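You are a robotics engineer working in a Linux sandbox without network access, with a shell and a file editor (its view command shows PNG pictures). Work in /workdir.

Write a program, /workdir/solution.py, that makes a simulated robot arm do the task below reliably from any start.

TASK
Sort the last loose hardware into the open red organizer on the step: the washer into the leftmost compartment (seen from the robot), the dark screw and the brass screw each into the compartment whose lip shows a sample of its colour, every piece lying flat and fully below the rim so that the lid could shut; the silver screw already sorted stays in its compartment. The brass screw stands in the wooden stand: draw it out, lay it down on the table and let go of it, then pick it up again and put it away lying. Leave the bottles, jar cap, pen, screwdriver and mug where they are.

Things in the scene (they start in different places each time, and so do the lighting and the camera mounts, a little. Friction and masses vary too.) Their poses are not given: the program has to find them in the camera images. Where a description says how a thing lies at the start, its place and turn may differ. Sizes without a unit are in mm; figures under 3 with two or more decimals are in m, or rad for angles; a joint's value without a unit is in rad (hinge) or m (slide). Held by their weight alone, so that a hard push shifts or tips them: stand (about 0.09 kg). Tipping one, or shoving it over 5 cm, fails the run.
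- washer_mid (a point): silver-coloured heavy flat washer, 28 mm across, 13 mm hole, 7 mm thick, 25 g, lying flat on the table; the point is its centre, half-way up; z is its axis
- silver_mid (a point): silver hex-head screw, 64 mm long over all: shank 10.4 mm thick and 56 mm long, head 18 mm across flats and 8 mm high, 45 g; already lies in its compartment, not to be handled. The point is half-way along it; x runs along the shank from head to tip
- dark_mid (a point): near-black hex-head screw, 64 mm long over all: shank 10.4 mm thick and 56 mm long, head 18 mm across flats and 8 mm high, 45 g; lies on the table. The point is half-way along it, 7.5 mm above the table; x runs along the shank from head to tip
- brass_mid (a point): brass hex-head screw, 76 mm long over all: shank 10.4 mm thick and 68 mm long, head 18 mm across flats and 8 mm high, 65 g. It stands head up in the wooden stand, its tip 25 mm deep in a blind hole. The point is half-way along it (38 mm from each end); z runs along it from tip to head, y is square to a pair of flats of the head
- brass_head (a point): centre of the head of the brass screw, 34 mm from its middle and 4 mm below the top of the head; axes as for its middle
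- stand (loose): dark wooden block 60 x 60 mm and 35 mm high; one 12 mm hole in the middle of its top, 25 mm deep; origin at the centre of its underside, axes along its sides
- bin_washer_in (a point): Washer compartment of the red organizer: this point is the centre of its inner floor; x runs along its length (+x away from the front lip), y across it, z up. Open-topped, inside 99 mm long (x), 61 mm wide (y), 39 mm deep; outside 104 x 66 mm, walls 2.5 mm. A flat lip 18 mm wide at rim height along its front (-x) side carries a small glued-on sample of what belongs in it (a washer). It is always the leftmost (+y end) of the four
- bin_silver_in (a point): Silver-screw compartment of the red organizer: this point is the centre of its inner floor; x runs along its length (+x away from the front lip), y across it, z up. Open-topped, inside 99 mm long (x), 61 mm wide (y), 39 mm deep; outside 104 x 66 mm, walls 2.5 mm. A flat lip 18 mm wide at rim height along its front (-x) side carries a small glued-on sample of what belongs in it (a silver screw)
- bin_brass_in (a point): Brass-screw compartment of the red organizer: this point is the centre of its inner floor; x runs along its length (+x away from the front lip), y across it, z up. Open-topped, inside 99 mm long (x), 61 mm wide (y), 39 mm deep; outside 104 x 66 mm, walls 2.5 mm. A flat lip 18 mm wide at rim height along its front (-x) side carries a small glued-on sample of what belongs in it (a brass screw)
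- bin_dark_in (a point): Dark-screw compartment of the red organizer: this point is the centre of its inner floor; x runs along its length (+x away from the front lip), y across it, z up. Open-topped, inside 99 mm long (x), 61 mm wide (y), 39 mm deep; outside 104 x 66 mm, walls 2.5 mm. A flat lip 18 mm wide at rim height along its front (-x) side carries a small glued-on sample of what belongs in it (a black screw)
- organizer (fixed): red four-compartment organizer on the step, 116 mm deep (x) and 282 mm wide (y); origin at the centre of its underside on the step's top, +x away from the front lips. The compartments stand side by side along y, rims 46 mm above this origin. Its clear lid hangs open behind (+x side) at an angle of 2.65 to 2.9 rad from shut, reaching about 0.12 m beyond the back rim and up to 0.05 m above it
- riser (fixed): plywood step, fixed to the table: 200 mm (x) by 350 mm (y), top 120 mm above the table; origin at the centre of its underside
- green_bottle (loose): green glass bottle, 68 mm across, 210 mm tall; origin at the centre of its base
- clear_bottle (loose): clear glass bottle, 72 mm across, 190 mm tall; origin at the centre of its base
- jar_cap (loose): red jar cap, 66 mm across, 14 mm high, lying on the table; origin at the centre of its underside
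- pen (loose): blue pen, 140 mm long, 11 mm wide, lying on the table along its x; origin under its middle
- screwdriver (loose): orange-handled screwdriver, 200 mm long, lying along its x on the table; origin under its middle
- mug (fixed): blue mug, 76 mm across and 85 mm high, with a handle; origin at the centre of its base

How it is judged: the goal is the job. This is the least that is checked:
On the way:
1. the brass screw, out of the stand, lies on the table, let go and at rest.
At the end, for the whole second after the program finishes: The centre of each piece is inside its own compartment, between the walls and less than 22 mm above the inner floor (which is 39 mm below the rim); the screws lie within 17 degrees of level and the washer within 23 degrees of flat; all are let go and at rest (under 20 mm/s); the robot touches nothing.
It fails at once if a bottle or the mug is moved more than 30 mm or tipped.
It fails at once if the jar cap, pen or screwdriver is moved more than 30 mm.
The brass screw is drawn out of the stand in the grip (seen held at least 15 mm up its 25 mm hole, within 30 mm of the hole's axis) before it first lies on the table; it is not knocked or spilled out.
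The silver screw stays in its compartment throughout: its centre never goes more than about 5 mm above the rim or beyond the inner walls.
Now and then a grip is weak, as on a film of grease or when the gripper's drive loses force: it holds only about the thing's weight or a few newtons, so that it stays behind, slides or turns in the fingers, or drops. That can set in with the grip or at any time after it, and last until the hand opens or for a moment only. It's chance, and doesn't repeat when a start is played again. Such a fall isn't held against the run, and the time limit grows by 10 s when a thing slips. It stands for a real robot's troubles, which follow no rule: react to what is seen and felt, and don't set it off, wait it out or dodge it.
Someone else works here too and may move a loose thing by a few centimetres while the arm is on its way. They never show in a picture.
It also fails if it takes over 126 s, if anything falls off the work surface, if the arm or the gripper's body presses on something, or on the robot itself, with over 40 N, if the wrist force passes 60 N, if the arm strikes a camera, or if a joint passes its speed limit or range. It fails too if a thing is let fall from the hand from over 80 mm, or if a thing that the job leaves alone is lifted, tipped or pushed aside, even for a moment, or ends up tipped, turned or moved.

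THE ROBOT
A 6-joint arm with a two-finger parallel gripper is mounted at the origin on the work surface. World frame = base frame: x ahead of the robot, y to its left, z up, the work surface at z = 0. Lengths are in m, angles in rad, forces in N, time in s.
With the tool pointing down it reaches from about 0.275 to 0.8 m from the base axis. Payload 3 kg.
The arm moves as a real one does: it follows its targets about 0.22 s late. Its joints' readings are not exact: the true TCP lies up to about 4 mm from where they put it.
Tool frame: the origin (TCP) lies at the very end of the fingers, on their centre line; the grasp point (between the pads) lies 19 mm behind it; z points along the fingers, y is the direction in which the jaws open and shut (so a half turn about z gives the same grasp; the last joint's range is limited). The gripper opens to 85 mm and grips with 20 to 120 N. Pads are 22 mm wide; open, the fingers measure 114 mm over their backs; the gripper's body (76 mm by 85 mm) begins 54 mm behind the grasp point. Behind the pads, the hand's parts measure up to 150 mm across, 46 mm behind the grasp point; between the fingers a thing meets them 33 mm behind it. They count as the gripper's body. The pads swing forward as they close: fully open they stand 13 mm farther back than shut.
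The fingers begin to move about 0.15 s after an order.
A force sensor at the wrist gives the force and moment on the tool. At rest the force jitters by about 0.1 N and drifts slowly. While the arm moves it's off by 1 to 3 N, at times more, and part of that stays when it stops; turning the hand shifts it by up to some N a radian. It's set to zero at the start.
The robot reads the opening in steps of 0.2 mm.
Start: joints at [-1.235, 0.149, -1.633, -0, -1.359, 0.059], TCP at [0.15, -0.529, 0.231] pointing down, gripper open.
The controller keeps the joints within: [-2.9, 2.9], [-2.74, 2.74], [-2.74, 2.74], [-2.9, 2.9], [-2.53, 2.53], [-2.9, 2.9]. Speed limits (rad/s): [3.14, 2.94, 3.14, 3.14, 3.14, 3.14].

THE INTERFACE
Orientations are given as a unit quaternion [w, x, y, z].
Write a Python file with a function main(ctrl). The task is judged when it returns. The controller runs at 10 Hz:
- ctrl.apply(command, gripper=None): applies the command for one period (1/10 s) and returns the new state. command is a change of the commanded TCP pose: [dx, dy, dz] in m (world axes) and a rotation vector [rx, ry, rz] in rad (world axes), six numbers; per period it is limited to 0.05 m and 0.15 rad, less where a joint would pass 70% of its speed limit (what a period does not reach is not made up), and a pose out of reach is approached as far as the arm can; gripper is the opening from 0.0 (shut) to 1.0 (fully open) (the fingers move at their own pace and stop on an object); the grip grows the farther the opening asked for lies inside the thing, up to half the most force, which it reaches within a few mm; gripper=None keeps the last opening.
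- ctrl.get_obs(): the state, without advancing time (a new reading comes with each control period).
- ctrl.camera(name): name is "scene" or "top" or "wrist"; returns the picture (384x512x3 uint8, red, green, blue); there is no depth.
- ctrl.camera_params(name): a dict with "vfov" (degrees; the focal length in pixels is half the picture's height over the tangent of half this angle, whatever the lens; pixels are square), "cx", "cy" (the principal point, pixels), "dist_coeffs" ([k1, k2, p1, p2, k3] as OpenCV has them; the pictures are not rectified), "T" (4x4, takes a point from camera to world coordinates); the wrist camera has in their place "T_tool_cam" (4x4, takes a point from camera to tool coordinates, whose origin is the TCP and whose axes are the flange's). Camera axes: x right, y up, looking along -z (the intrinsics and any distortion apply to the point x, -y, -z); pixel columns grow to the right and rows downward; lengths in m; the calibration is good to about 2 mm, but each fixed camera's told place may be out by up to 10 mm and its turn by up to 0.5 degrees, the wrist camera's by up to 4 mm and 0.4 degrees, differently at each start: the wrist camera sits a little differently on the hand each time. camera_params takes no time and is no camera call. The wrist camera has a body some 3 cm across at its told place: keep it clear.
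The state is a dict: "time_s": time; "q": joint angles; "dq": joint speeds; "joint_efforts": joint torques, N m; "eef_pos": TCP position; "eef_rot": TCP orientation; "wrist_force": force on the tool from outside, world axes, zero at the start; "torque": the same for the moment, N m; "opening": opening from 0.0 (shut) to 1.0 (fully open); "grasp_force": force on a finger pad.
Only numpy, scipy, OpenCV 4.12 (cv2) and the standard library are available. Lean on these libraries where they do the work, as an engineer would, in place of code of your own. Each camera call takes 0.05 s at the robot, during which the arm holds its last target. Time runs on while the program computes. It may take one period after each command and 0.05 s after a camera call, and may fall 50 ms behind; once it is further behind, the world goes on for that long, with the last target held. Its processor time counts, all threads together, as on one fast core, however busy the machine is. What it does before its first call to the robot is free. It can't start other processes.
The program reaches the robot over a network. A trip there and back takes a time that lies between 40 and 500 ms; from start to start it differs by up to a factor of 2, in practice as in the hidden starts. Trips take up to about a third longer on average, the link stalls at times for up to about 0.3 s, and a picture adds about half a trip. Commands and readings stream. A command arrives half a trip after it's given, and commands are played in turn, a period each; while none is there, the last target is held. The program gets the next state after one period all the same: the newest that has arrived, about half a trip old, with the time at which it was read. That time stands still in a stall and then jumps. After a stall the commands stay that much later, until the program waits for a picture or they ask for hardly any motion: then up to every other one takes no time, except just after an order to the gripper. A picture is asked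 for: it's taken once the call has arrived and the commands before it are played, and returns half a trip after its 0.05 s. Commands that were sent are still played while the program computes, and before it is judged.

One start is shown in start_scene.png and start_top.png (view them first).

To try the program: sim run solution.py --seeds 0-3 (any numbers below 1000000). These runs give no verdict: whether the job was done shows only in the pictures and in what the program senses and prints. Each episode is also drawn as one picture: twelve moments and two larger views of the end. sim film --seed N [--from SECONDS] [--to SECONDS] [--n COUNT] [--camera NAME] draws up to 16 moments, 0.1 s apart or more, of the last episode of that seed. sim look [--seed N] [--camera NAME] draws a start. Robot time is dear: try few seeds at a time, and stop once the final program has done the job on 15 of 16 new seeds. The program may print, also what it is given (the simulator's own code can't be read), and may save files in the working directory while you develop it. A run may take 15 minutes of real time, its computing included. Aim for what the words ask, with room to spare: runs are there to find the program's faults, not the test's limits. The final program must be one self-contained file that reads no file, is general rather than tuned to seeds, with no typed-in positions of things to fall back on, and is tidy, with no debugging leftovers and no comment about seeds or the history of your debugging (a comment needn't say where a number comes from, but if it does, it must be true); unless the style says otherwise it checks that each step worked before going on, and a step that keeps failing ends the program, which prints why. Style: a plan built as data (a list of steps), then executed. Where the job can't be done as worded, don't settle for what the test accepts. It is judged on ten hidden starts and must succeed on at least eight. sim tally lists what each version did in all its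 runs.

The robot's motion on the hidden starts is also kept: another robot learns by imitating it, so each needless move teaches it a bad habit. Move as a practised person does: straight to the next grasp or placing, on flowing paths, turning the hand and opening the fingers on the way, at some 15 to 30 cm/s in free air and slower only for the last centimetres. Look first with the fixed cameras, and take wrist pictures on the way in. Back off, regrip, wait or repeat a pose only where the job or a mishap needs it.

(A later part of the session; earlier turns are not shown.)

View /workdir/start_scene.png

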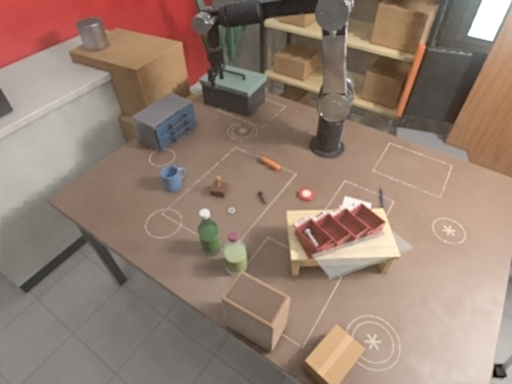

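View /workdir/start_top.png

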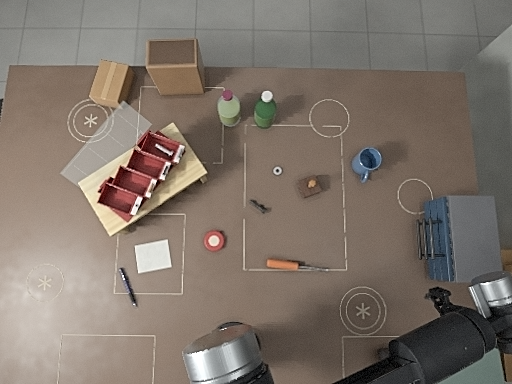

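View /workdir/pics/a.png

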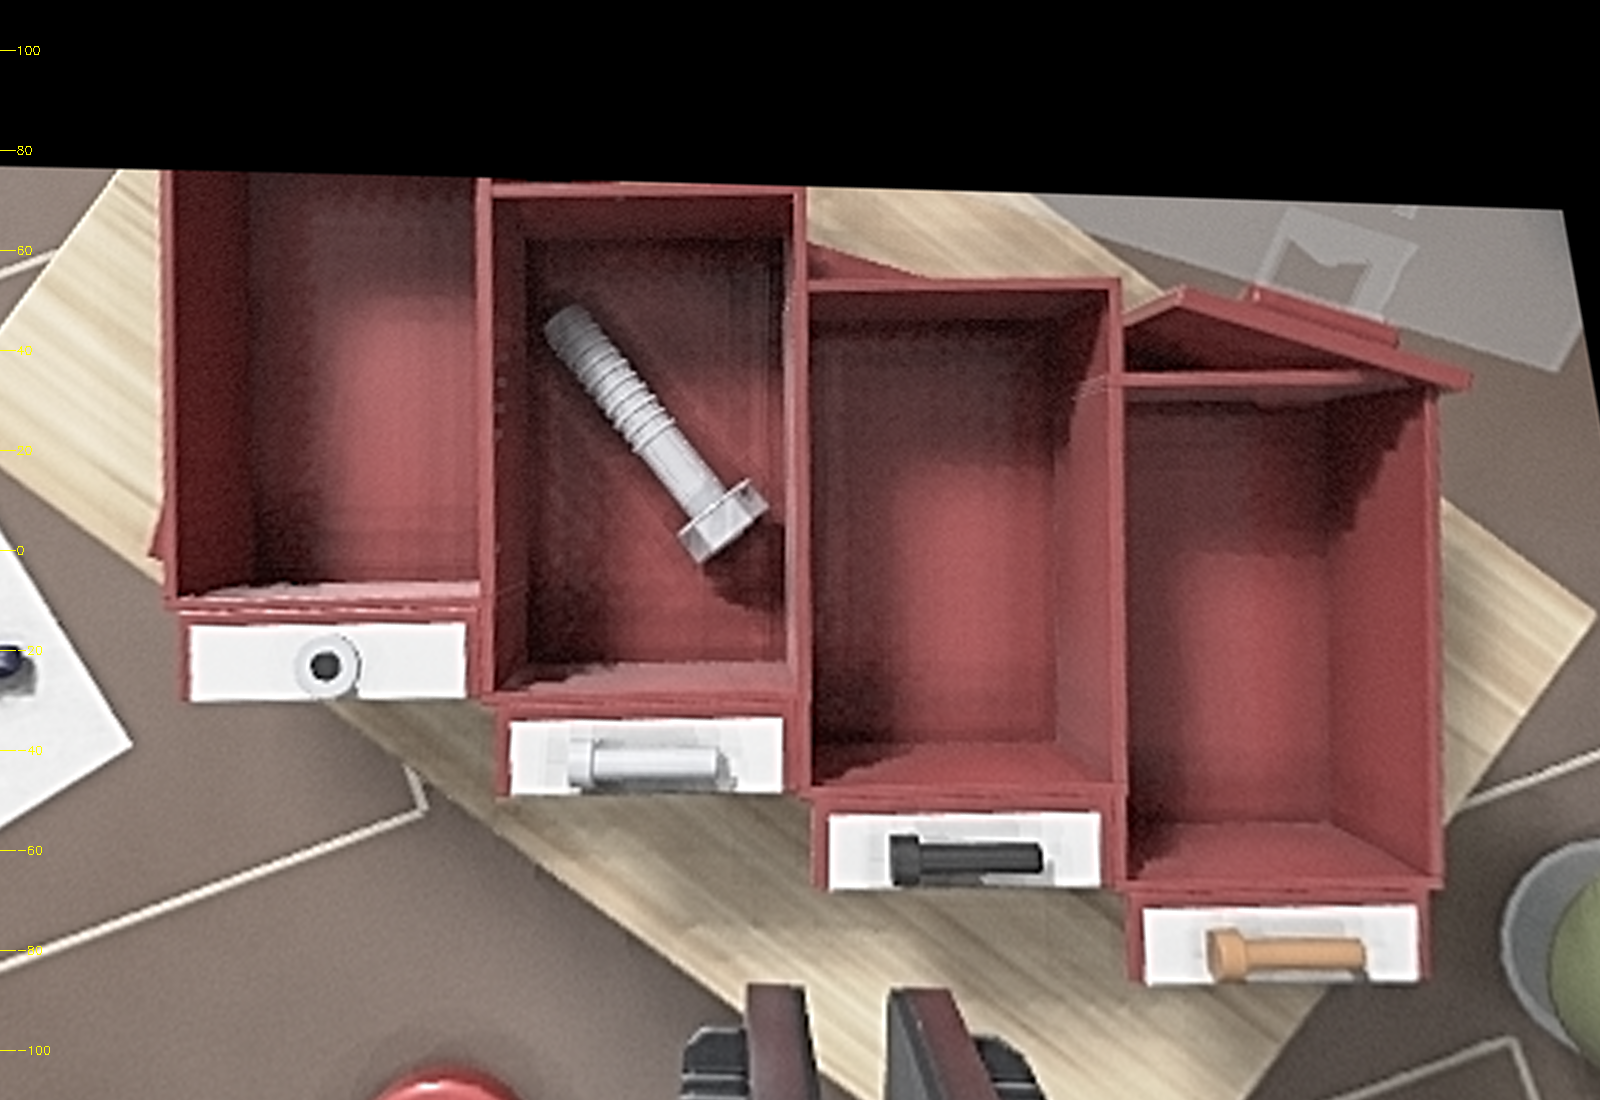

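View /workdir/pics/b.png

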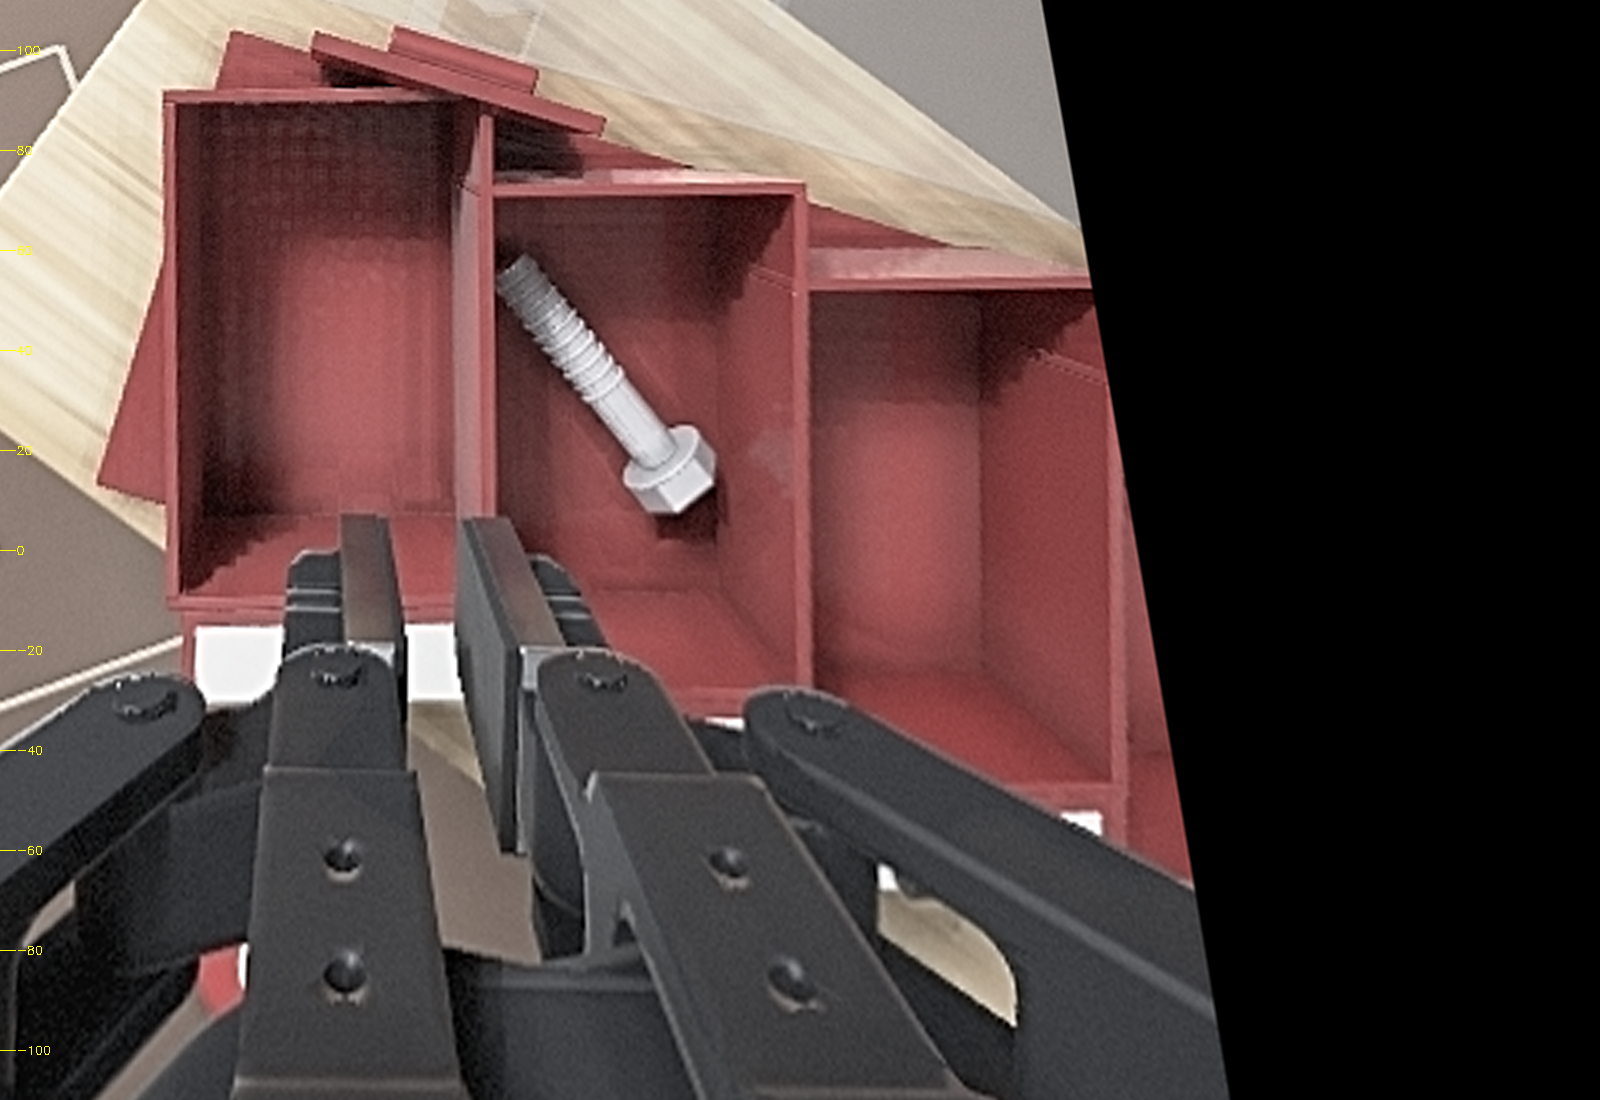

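```bash
cd /workdir; mkdir -p src; cat > src/a_head.py <<'E'
"""Sort a washer, a dark screw and a brass screw into the red organizer.

The top camera maps the table.  The wrist camera fixes each piece and each compartment on the
way in and checks each placing on the way out.  Grasps and paths are chosen for clearance with
a sphere model of the hand.  The job itself is the list of steps in PLAN, at the end.

A hand pose is the array [x, y, z, yaw, tilt]: the TCP, the heading of the tool's x axis (the
camera's side), and how far the fingers swing from straight down towards that heading.
"""
from dataclasses import dataclass, field, replace

import cv2
import numpy as np
from scipy.optimize import least_squares
from scipy.spatial.transform import Rotation

cv2.setNumThreads(1)

# Things (m)
STEP_TOP, BIN_FLOOR, BIN_RIM = 0.120, 0.127, 0.166
BIN_LENGTH, BIN_WIDTH, BIN_PITCH = 0.099, 0.061, 0.0635
LABEL_HALF, LABEL_AHEAD = (0.00775, 0.02725), 0.0624    # the white label on a compartment's lip
STAND_TOP, BRASS_HEAD_Z = 0.035, 0.082
WIDTH = {"washer": 0.028, "dark": 0.0104, "brass": 0.0104}     # between the pads
LENGTH = {"washer": 0.028, "dark": 0.064, "brass": 0.076}
MID_HEIGHT = {"washer": 0.007, "dark": 0.0075, "brass": 0.0075}  # of what the cameras see of it
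WORK_X, WORK_Y = (0.20, 0.84), (-0.52, 0.60)            # the part of the table that is worked on

# Hand (m)
STROKE, PAD_HALF, PAD_THICK = 0.085, 0.011, 0.0075


class Failure(Exception):
    """A step did not work."""


def heading(angle):
    return np.array([np.cos(angle), np.sin(angle)])


def to_local(xy, origin, yaw):
    d = np.asarray(xy)[..., :2] - origin
    c, s = np.cos(yaw), np.sin(yaw)
    return d[..., 0] * c + d[..., 1] * s, d[..., 1] * c - d[..., 0] * s


def wrap(angle, period=2 * np.pi):
    return (angle + period / 2) % period - period / 2


E
cat > src/b_vision.py <<'E'
# ---------------------------------------------------------------------------------- pictures

class View:
    """A picture and the pose of the camera that took it."""

    def __init__(self, image, params, pose):
        self.image, self.pose = image, np.array(pose, float)
        self.focal = image.shape[0] / 2 / np.tan(np.radians(params["vfov"]) / 2)
        self.centre = np.array([params["cx"], params["cy"]])
        self.k1, self.k2 = params["dist_coeffs"][:2]
        self.clear = np.full(image.shape[:2], 255, np.uint8)    # zero where the hand hides things

    def project(self, points):
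        c = (points - self.pose[:3, 3]) @ self.pose[:3, :3]
        xy = np.clip(c[..., :2] * [1, -1] / np.maximum(-c[..., 2:], 1e-3), -1.5, 1.5)
        r2 = xy[..., :1] ** 2 + xy[..., 1:] ** 2
        return self.centre + self.focal * xy * (1 + r2 * (self.k1 + r2 * self.k2))

    def sample(self, points):
        """Colours at a 2-D array of world points, and whether each is in sight."""
        uv = self.project(points).astype(np.float32)
        rgb = cv2.remap(self.image, uv, None, cv2.INTER_LINEAR, borderMode=cv2.BORDER_REPLICATE)
        return rgb.astype(np.float32), cv2.remap(self.clear, uv, None, cv2.INTER_NEAREST) > 0

    def shift(self, xy, z_from, z_to):
        """Where the line of sight through a point at one height passes another height."""
        eye = self.pose[:3, 3]
        return eye[:2] + (xy - eye[:2]) * (eye[2] - z_to) / (eye[2] - z_from)


def log_colours(rgb):
    """Brightness, redness and yellowness as logarithms, so that shadows hardly change the hues."""
    r, g, b = np.moveaxis(np.log(rgb + np.float32(10)), -1, 0)
    return (r + g + b) / 3, r - g, g - b


class Patch:
    """A view resampled to scale on a level plane; columns run along x and rows along y."""

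    def __init__(self, view, z, centre, half, res):
        nx, ny = np.ceil(np.broadcast_to(half, 2) / res).astype(int)
        x, y = np.meshgrid(np.arange(-nx, nx + 1) * res, np.arange(-ny, ny + 1) * res)
        self.xy, self.res = np.stack([x, y], -1) + centre, res
        rgb, self.seen = view.sample(np.dstack([self.xy, np.full(x.shape, z)]))
        self.light, self.red, self.yellow = log_colours(rgb)

    def match(self, feature, shape, yaws=(0.0,), allowed=None):
        """Best (xy, yaw, contrast) of a shape that stands out in the feature image."""
        radius, regions = shape
        n = int(np.ceil(radius / self.res))
        grid = np.stack(np.meshgrid(*[np.arange(-n, n + 1) * self.res] * 2), -1)
        if self.seen.any():
            feature = np.where(self.seen, feature, np.median(feature[self.seen]))
        feature = np.ascontiguousarray(feature, np.float32)
        best = None
        for yaw in yaws:
            maps = []
            for inside, outside in regions(*to_local(grid, 0.0, yaw)):
                a, b = (np.clip(0.5 - d / self.res, 0, 1) for d in (inside, outside))
                kernel = (a / a.sum() - b / b.sum()).astype(np.float32)
                maps.append(cv2.matchTemplate(feature, kernel, cv2.TM_CCORR))
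            score = (np.mean(maps, 0) + np.min(maps, 0)) / 2
            masked = score if allowed is None else np.where(allowed[n:-n, n:-n], score, -9)
            row, col = np.unravel_index(masked.argmax(), score.shape)
            if best is None or masked[row, col] > best[2]:
                xy = self.xy[row + n, col + n] + self.res * np.array(
                    [peak_offset(score[row], col), peak_offset(score[:, col], row)])
                best = xy, yaw, float(masked[row, col])
        return best

    def blob(self, mask):
        """The world points of the largest connected part of a mask."""
        count, labels, stats, _ = cv2.connectedComponentsWithStats((mask & self.seen).astype(np.uint8))
        if count < 2:
            return np.zeros((0, 2))
        return self.xy[labels == 1 + stats[1:, cv2.CC_STAT_AREA].argmax()]


def peak_offset(values, i):
    """Sub-sample place of the peak at index i."""
    if not 0 < i < len(values) - 1:
        return 0.0
    a, b, c = values[i - 1:i + 2]
    return float(np.clip((a - c) / min(2 * (a - 2 * b + c), -1e-9), -0.5, 0.5))


# A shape is (radius, regions); regions(u, v) gives pairs of signed distances: a part of the
# thing, and the surroundings that this part must stand out from.

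def box(u, v, half_u, half_v):
    return np.maximum(abs(u) - half_u, abs(v) - half_v)


def ring(u, v, inner, outer):
    r = np.hypot(u, v)
    return np.maximum(inner - r, r - outer)


def disc_shape(radius, rim):
    return radius + rim, lambda u, v: [(np.hypot(u, v) - radius, ring(u, v, radius, radius + rim))]


def slab_shape(half_u, half_v, rim):
    def regions(u, v):
        d = box(u, v, half_u, half_v)
        return [(abs(d + rim / 2) - rim / 2, abs(d - rim / 2) - rim / 2)]
    return np.hypot(half_u + rim, half_v + rim), regions


def washer_shape():
    def regions(u, v):
        face, around = ring(u, v, 0.0065, 0.014), ring(u, v, 0.014, 0.020)
        quarters = [np.maximum(a * u, b * v) for a in (1, -1) for b in (1, -1)]
        return [(face, np.hypot(u, v) - 0.0065)] + [
            (np.maximum(face, q), np.maximum(around, q)) for q in quarters]
    return 0.020, regions


def screw_shape(length, with_head):
    """A lying screw; with its head, u runs from head to tip."""
    half = length / 2

    def regions(u, v):
        body = box(u, v, half, 0.0052)
        if with_head:
            body = np.minimum(body, box(u + half - 0.004, v, 0.004, 0.0095))
        around = abs(body - 0.004) - 0.004
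        return [pair for s in (1, -1) for pair in (
            (np.maximum(body, s * u), np.maximum(around, s * v)),
            (np.maximum(body, half - 0.012 - s * u), box(u - s * (half + 0.005), v, 0.005, 0.006)))]
    return half + 0.014, regions


def labels_shape(stagger, slots, about):
    """The labels of some compartments, about the label of compartment number `about`."""
    def regions(u, v):
        d = np.min([box(u + (k - about) * stagger, v + (k - about) * BIN_PITCH, *LABEL_HALF)
                    for k in slots], 0)
        return [(abs(d + 0.002) - 0.002, abs(d - 0.002) - 0.002)]
    return (max(abs(k - about) for k in slots) + 0.5) * np.hypot(BIN_PITCH, stagger) + 0.004, regions


def piece_feature(patch, name):
    if name == "washer":
        return patch.light - 2.0 * (patch.red + patch.yellow)
    if name == "dark":
        return -patch.light - 1.5 * patch.red
    return 2.0 * patch.yellow


E
cat > src/c_scene.py <<'E'
# ------------------------------------------------------------------------------------- scene

@dataclass
class Solid:
    """An upright box with rounded corners; with no length or width it is a cylinder."""
    xy: np.ndarray
    top: float
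    radius: float = 0.0
    half: tuple = (0.0, 0.0)
    yaw: float = 0.0

    def outline_distance(self, points):
        u, v = to_local(points, self.xy, self.yaw)
        return corner_distance(abs(u) - self.half[0], abs(v) - self.half[1]) - self.radius

    def distance(self, points):
        return corner_distance(self.outline_distance(points), points[..., 2] - self.top)


def corner_distance(a, b):
    return np.hypot(np.maximum(a, 0), np.maximum(b, 0)) + np.minimum(np.maximum(a, b), 0)


@dataclass
class Piece:
    """Where a piece is: its middle, its axis, and the height of what it lies on."""
    name: str
    xy: np.ndarray
    yaw: float = 0.0
    base: float = 0.0
    standing: bool = False
    score: float = 0.0

    def solids(self):
        if self.standing:
            return [Solid(self.xy, BRASS_HEAD_Z + 0.004, 0.011)]
        if self.name == "washer":
            return [Solid(self.xy, self.base + 0.007, 0.014)]
        return [Solid(self.xy, self.base + 0.016, 0.008, (LENGTH[self.name] / 2 - 0.008, 0), self.yaw)]


@dataclass
class Organizer:
    """Four compartments, numbered from the left; each stands `stagger` ahead of the one before."""
    xy: np.ndarray      # the middle of the row of labels
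    yaw: float
    stagger: float
    slots: dict = field(default_factory=dict)

    def label(self, k):
        return self.xy - (k - 1.5) * (self.stagger * heading(self.yaw)
                                      + BIN_PITCH * heading(self.yaw + np.pi / 2))

    def centre(self, k):
        return self.label(k) + LABEL_AHEAD * heading(self.yaw)

    def inside(self, k, xy, margin=0.0):
        return box(*to_local(xy, self.centre(k), self.yaw), BIN_LENGTH / 2, BIN_WIDTH / 2) < margin

    def solids(self, opened=None):
        """The compartments as blocks, except for the opened one, which is given its walls."""
        along, across = heading(self.yaw), heading(self.yaw + np.pi / 2)
        half_u, half_v, wall = BIN_LENGTH / 2, BIN_WIDTH / 2, 0.00125
        solids = []
        for k in range(4):
            parts = [(-0.009, 0, half_u + 0.0115, half_v + 2 * wall)]
            if k == opened:
                parts = [(0, half_v + wall, half_u, wall), (0, -half_v - wall, half_u, wall),
                         (half_u + wall, 0, wall, half_v), (-half_u - 0.010, 0, 0.010, half_v)]
            solids += [Solid(self.centre(k) + u * along + v * across, BIN_RIM, 0, (a, b), self.yaw)
                       for u, v, a, b in parts]
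        back = self.yaw - np.arctan2(self.stagger, BIN_PITCH)
        lid = self.centre(1.5) + 0.135 * heading(back)
        return solids + [Solid(lid, BIN_RIM + 0.05, 0, (0.05, 0.145), back)]


def whiteness(patch):
    return patch.light - 1.5 * np.abs(patch.red) - 1.5 * np.abs(patch.yellow)


def work_patch(view, z, res, border=0.06):
    bounds = np.array([WORK_X, WORK_Y])
    return Patch(view, z, bounds.mean(1), np.ptp(bounds, axis=1) / 2 + border, res)


def long_axis(points):
    d = points - points.mean(0)
    axis = np.linalg.eigh(d.T @ d)[1][:, 1]
    return np.arctan2(axis[1], axis[0])


def sample_colour(view, organizer, k):
    """(darkness, yellowness) of the sample on a lip, against the white label around it."""
    patch = Patch(view, BIN_RIM + 0.002, organizer.label(k), 0.03, 0.001)
    u, v = to_local(patch.xy, organizer.label(k), organizer.yaw)
    sample = box(u, v, 0.003, 0.012) < 0
    white = np.percentile(patch.light[box(u, v, *LABEL_HALF) < 0], 85)
    return white - patch.light[sample].mean(), patch.yellow[sample].mean()


def find_organizer(view):
    patch = work_patch(view, BIN_RIM, 0.004)
    red = patch.blob(patch.red > 0.28)
    if len(red) * patch.res ** 2 < 0.012:
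        raise Failure("the organizer is not in the top picture")
    middle, back = red.mean(0), long_axis(red) + np.pi / 2
    if heading(back) @ middle < 0:
        back += np.pi
    patch = Patch(view, BIN_RIM, middle - 0.055 * heading(back), 0.18, 0.003)
    fits = []
    for stagger in np.arange(-0.024, 0.025, 0.006):
        yaws = back + np.arctan2(stagger, BIN_PITCH) + np.radians(np.arange(-8, 9, 2))
        fits.append(patch.match(whiteness(patch), labels_shape(stagger, range(4), 1.5), yaws) + (stagger,))
    xy, yaw, _, stagger = max(fits, key=lambda fit: fit[2])
    organizer = refine_organizer(view, Organizer(xy, yaw, stagger), range(4))
    colours = {k: sample_colour(view, organizer, k) for k in (1, 2, 3)}
    dark = max(colours, key=lambda k: colours[k][0] - colours[k][1])
    brass = max(set(colours) - {dark}, key=lambda k: colours[k][1])
    organizer.slots.update(washer=0, dark=dark, brass=brass)
    return organizer


def refine_organizer(view, organizer, slots):
    """Fit the row of compartments to the labels that are in sight."""
    found = {}
    for k in slots:
        patch = Patch(view, BIN_RIM, organizer.label(k), 0.058, 0.001)
        xy, _, score = patch.match(whiteness(patch), labels_shape(0.0, [0], 0), [organizer.yaw])
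        if score > 0.3 and patch.seen[box(*to_local(patch.xy, xy, organizer.yaw), *LABEL_HALF) < 0.002].all():
            found[k] = xy
    if len(found) < 2:
        raise Failure("the organizer's labels are not in sight")

    def model(p):
        return replace(organizer, xy=p[:2], yaw=p[2], stagger=p[3])

    def misfit(p):
        errors = [model(p).label(k) - xy for k, xy in found.items()]
        return np.append(errors, 0.2 * (p[3] - organizer.stagger))
    return model(least_squares(misfit, [*organizer.xy, organizer.yaw, organizer.stagger]).x)


def find_step(view, organizer):
    patch = Patch(view, STEP_TOP, organizer.centre(1.5), 0.30, 0.005)
    wood = np.minimum(patch.light + 2 * patch.yellow, np.percentile(patch.light + 2 * patch.yellow, 90))
    shape = slab_shape(0.100, 0.175, 0.012)
    xy, yaw, _ = patch.match(wood, shape, np.radians(np.arange(0, 180, 4)))
    xy, yaw, _ = patch.match(wood, shape, yaw + np.radians(np.arange(-3, 4)))
    return Solid(xy, STEP_TOP, 0, (0.100, 0.175), yaw)


def find_bottles(view):
    """Both bottles look greenish from base to shoulder."""
    layers = [work_patch(view, z, 0.005, 0.16) for z in (0.02, 0.06, 0.10, 0.14)]
    green = np.mean([np.clip(0.08 - p.red, 0, 0.15) * (p.yellow > 0.04) for p in layers], 0)
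    bottles, allowed = [], np.ones(green.shape, bool)
    for _ in range(2):
        xy, _, score = layers[0].match(green, disc_shape(0.033, 0.012), allowed=allowed)
        allowed &= np.linalg.norm(layers[0].xy - xy, axis=-1) > 0.06
        if score > 0.02:
            bottles += [Solid(xy, 0.165, 0.037), Solid(xy, 0.21, 0.018)]
    return bottles


def find_mug(view):
    patch = work_patch(view, 0.045, 0.004, 0.10)
    blue = np.clip(-patch.red - patch.yellow, 0, 0.3)
    xy, _, score = patch.match(blue, disc_shape(0.040, 0.012))
    if score < 0.1:
        return []
    reach = np.linalg.norm(patch.xy - xy, axis=-1)
    solids = [Solid(xy, 0.085, 0.039)]
    handle = patch.blob((blue > 0.12) & (reach > 0.054) & (reach < 0.08))
    if len(handle):
        yaw = np.arctan2(*(handle.mean(0) - xy)[::-1])
        solids.append(Solid(xy + 0.048 * heading(yaw), 0.075, 0.010, (0.015, 0), yaw))
    return solids


def find_low_clutter(view, step):
    """The jar cap, the screwdriver and the pen."""
    patch = work_patch(view, 0.012, 0.003)
    allowed = step.outline_distance(view.shift(patch.xy, 0.012, STEP_TOP)) > 0
    allowed &= step.outline_distance(view.shift(patch.xy, 0.012, BIN_RIM)) > 0
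    turns = np.radians(np.arange(0, 180, 10))
    solids = []
    cap = 0.045, lambda u, v: [(ring(u, v, 0.022, 0.033), ring(u, v, 0.035, 0.045)),
                               (ring(u, v, 0.022, 0.033), np.hypot(u, v) - 0.016)]
    xy, _, score = patch.match(patch.red, cap, allowed=allowed)
    if score > 0.1:
        solids.append(Solid(xy, 0.014, 0.033))
    xy, yaw, score = patch.match(patch.red + patch.yellow, slab_shape(0.048, 0.012, 0.010), turns, allowed)
    if score > 0.1:
        near = np.linalg.norm(patch.xy - xy, axis=-1) < 0.065
        yaw = long_axis(patch.blob(near & (patch.red + patch.yellow > 0.45) & (patch.yellow > 0.16)))
        u, v = to_local(patch.xy, xy, yaw)
        tints = [(patch.red + patch.light / 3)[box(u - s * 0.095, v, 0.035, 0.004) < 0].mean()
                 - (patch.red + patch.light / 3)[box(u - s * 0.095, v, 0.035, 0.014) < 0].mean()
                 for s in (1, -1)]
        yaw += np.pi * np.argmin(tints)
        solids += [Solid(xy, 0.026, 0.013, (0.038, 0), yaw),
                   Solid(xy + 0.100 * heading(yaw), 0.016, 0.006, (0.048, 0), yaw)]
    xy, yaw, score = patch.match(-patch.light - 3 * patch.yellow, slab_shape(0.068, 0.005, 0.008), turns,
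                                 allowed & (patch.yellow < 0))
    if score > 0.2:
        solids.append(Solid(xy, 0.012, 0.008, (0.064, 0), yaw))
    return solids


def find_lying(view, name, base, centre, reach, res, allowed=None):
    """The likeliest place of a lying piece within `reach` of `centre`."""
    z = base + MID_HEIGHT[name]
    washer = name == "washer"
    shape = washer_shape() if washer else screw_shape(LENGTH[name], False)
    patch = Patch(view, z, centre, reach + shape[0] + res, res)
    xy, yaw, score = patch.match(piece_feature(patch, name), shape,
                                 [0.0] if washer else np.radians(np.arange(0, 180, 12)),
                                 patch.seen if allowed is None else patch.seen & allowed(patch.xy))
    if score > 0:
        shape = washer_shape() if washer else screw_shape(LENGTH[name], True)
        patch = Patch(view, z, xy, shape[0] + 0.008, 0.001)
        yaws = np.add.outer([yaw, yaw + np.pi], np.radians(np.arange(-8, 9, 2))).ravel()
        xy, yaw, score = patch.match(piece_feature(patch, name), shape, [0.0] if washer else yaws)
    return Piece(name, xy, yaw, base, score=score)


def find_standing(view, centre, reach, res, allowed=None):
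    """The brass screw in its stand, by its head, which is yellower and brighter than the wood."""
    patch = Patch(view, BRASS_HEAD_Z, centre, reach + 0.025, res)

    def regions(u, v):
        head, around = np.hypot(u, v) - 0.010, ring(u, v, 0.011, 0.020)
        return [(head, np.maximum(around, np.maximum(a * u, b * v))) for a in (1, -1) for b in (1, -1)]
    xy, _, score = patch.match(2 * patch.yellow + 0.3 * patch.light, (0.020, regions),
                               allowed=None if allowed is None else allowed(patch.xy))
    return Piece("brass", xy, standing=True, score=score)


E
cat > t_top.py <<'E'
import pickle,time,glob,sys
exec(''.join(open(f'src/{n}.py').read() for n in('a_head','b_vision','c_scene')))
ims=[]
for i in range(16):
    d=pickle.load(open(f'd/seed{i}.pkl','rb'));v=View(d['top'],d['top_p'],d['top_p']['T'])
    T=[time.process_time()];tk=lambda:T.append(time.process_time())
    o=find_organizer(v);tk();st=find_step(v,o);tk();tall=find_bottles(v)+find_mug(v);tk();low=find_low_clutter(v,st);tk()
    S=[st]+tall+low
    def free(xy): return (st.outline_distance(v.shift(xy,0,STEP_TOP))>0)&(np.min([s.outline_distance(xy) for s in S],0)>0.003)
    b=np.array([WORK_X,WORK_Y])
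    ps=[find_lying(v,n,0,b.mean(1),np.ptp(b,axis=1)/2,.003,free) for n in('washer','dark')];tk()
    ps.append(find_standing(v,b.mean(1),np.ptp(b,axis=1)/2,.003,lambda xy:free(v.shift(xy,BRASS_HEAD_Z,0.01))));tk()
    print(i,o.slots,round(o.stagger*1e3,1),np.degrees([o.yaw,wrap(o.yaw-st.yaw,np.pi)]).round(1),[np.round(sample_colour(v,o,k),2).tolist() for k in(1,2,3)],[round(p.score,2) for p in ps],len(tall),len(low),np.diff(T).round(2))
    im=cv2.resize(d['top'],None,fx=2,fy=2,interpolation=cv2.INTER_CUBIC)
    for s,c in [(s,(0,255,255)) for s in S+o.solids(1)]+[(p.solids()[0],(255,255,0)) for p in ps]:
        a=np.linspace(0,2*np.pi,33)+.01;loc=np.c_[np.sign(np.cos(a))*s.half[0]+s.radius*np.cos(a),np.sign(np.sin(a))*s.half[1]+s.radius*np.sin(a)]
        w=s.xy+loc[:,:1]*heading(s.yaw)+loc[:,1:]*heading(s.yaw+np.pi/2)
        cv2.polylines(im,[(v.project(np.c_[w,np.full(33,s.top)])*2+.5).round().astype(np.int32)],True,c)
    ims.append(im[100:640,170:830])
for k in(0,1):
    x=ims[k*8:k*8+8]+[ims[0]*0]
    cv2.imwrite(f'pics/{"ab"[k]}.png',np.vstack([np.hstack(x[r*3:r*3+3]) for r in range(3)])[...,::-1])
E
python3 t_top.py
```

View /workdir/pics/a.png

View /workdir/pics/b.png

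```text
0 {'washer': 0, 'dark': 2, 'brass': 3} 15.5 [426.8  33.8] [[0.18000000715255737, 0.009999999776482582], [0.8399999737739563, 0.029999999329447746], [0.3100000023841858, 0.10000000149011612]] [0.7, 0.43, 0.15] 6 4 [0.3  0.12 0.12 0.18 0.53 0.12]
1 {'washer': 0, 'dark': 1, 'brass': 3} 15.8 [435.3  30.3] [[0.949999988079071, 0.07999999821186066], [0.15000000596046448, 0.019999999552965164], [0.30000001192092896, 0.11999999731779099]] [0.6, 0.54, 0.2] 6 4 [0.28 0.14 0.1  0.21 0.5  0.11]
2 {'washer': 0, 'dark': 1, 'brass': 3} 14.8 [411.3  26.3] [[0.8299999833106995, 0.009999999776482582], [0.14000000059604645, -0.0], [0.30000001192092896, 0.09000000357627869]] [0.62, 0.39, 0.16] 6 4 [0.26 0.12 0.09 0.18 0.52 0.12]
3 {'washer': 0, 'dark': 2, 'brass': 3} 16.9 [425.6  28.6] [[0.23999999463558197, 0.019999999552965164], [0.8700000047683716, 0.05000000074505806], [0.3199999928474426, 0.10999999940395355]] [0.68, 0.44, 0.17] 6 4 [0.28 0.12 0.08 0.17 0.53 0.14]
4 {'washer': 0, 'dark': 1, 'brass': 3} 13.4 [410.5  26.5] [[0.9800000190734863, 0.029999999329447746], [0.18000000715255737, 0.009999999776482582], [0.3499999940395355, 0.10000000149011612]] [0.67, 0.43, 0.18] 6 4 [0.27 0.12 0.08 0.17 0.54 0.13]
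5 {'washer': 0, 'dark': 2, 'brass': 1} 16.3 [416.8  26.8] [[0.4699999988079071, 0.09000000357627869], [0.7400000095367432, 0.019999999552965164], [0.1599999964237213, 0.0]] [0.71, 0.43, 0.16] 6 4 [0.28 0.12 0.08 0.2  0.63 0.14]
6 {'washer': 0, 'dark': 2, 'brass': 3} 16.3 [421.9  29.9] [[0.15000000596046448, 0.009999999776482582], [0.7200000286102295, 0.029999999329447746], [0.3199999928474426, 0.10000000149011612]] [0.63, 0.3, 0.19] 6 4 [0.32 0.14 0.08 0.17 0.49 0.12]
7 {'washer': 0, 'dark': 3, 'brass': 2} 16.1 [423.  35.] [[0.1899999976158142, -0.009999999776482582], [0.36000001430511475, 0.07999999821186066], [0.8399999737739563, 0.009999999776482582]] [0.71, 0.48, 0.15] 6 4 [0.26 0.11 0.08 0.17 0.5  0.11]
8 {'washer': 0, 'dark': 3, 'brass': 2} 16.6 [431.5  30.5] [[0.1899999976158142, 0.019999999552965164], [0.41999998688697815, 0.12999999523162842], [0.8500000238418579, 0.07000000029802322]] [0.73, 0.39, 0.16] 6 4 [0.28 0.12 0.08 0.17 0.61 0.13]
9 {'washer': 0, 'dark': 3, 'brass': 2} 16.6 [426.5  30.5] [[0.25999999046325684, 0.009999999776482582], [0.4000000059604645, 0.10000000149011612], [0.7799999713897705, 0.029999999329447746]] [0.71, 0.36, 0.18] 6 4 [0.27 0.12 0.09 0.18 0.54 0.11]
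10 {'washer': 0, 'dark': 2, 'brass': 1} 16.1 [420.9  34.9] [[0.5199999809265137, 0.10999999940395355], [0.8899999856948853, 0.019999999552965164], [0.1599999964237213, 0.0]] [0.75, 0.31, 0.21] 6 4 [0.24 0.11 0.08 0.17 0.47 0.09]
11 {'washer': 0, 'dark': 1, 'brass': 3} 16.3 [412.2  28.2] [[0.9100000262260437, 0.07000000029802322], [0.1599999964237213, 0.029999999329447746], [0.33000001311302185, 0.11999999731779099]] [0.48, 0.38, 0.17] 6 4 [0.26 0.12 0.11 0.19 0.48 0.1 ]
12 {'washer': 0, 'dark': 1, 'brass': 2} 15.7 [421.8  34.8] [[0.1599999964237213, 0.009999999776482582], [0.14000000059604645, 0.05999999865889549], [0.09000000357627869, 0.009999999776482582]] [0.66, 0.45, 0.18] 6 4 [0.28 0.12 0.08 0.17 0.45 0.14]
13 {'washer': 0, 'dark': 3, 'brass': 1} 16.6 [416.1  26.1] [[0.49000000953674316, 0.07999999821186066], [0.23000000417232513, -0.0], [0.6600000262260437, 0.009999999776482582]] [0.67, 0.41, 0.18] 6 4 [0.31 0.13 0.1  0.15 0.5  0.11]
14 {'washer': 0, 'dark': 3, 'brass': 2} 16.2 [436.6  33.6] [[0.23000000417232513, -0.0], [0.3400000035762787, 0.05999999865889549], [0.6499999761581421, 0.009999999776482582]] [0.7, 0.56, 0.18] 6 4 [0.26 0.11 0.08 0.21 0.62 0.15]
15 {'washer': 0, 'dark': 2, 'brass': 1} 16.7 [414.5  30.5] [[0.4099999964237213, 0.09000000357627869], [0.6299999952316284, 0.019999999552965164], [0.1599999964237213, 0.009999999776482582]] [0.59, 0.41, 0.16] 6 4 [0.31 0.13 0.1  0.21 0.6  0.14]
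```

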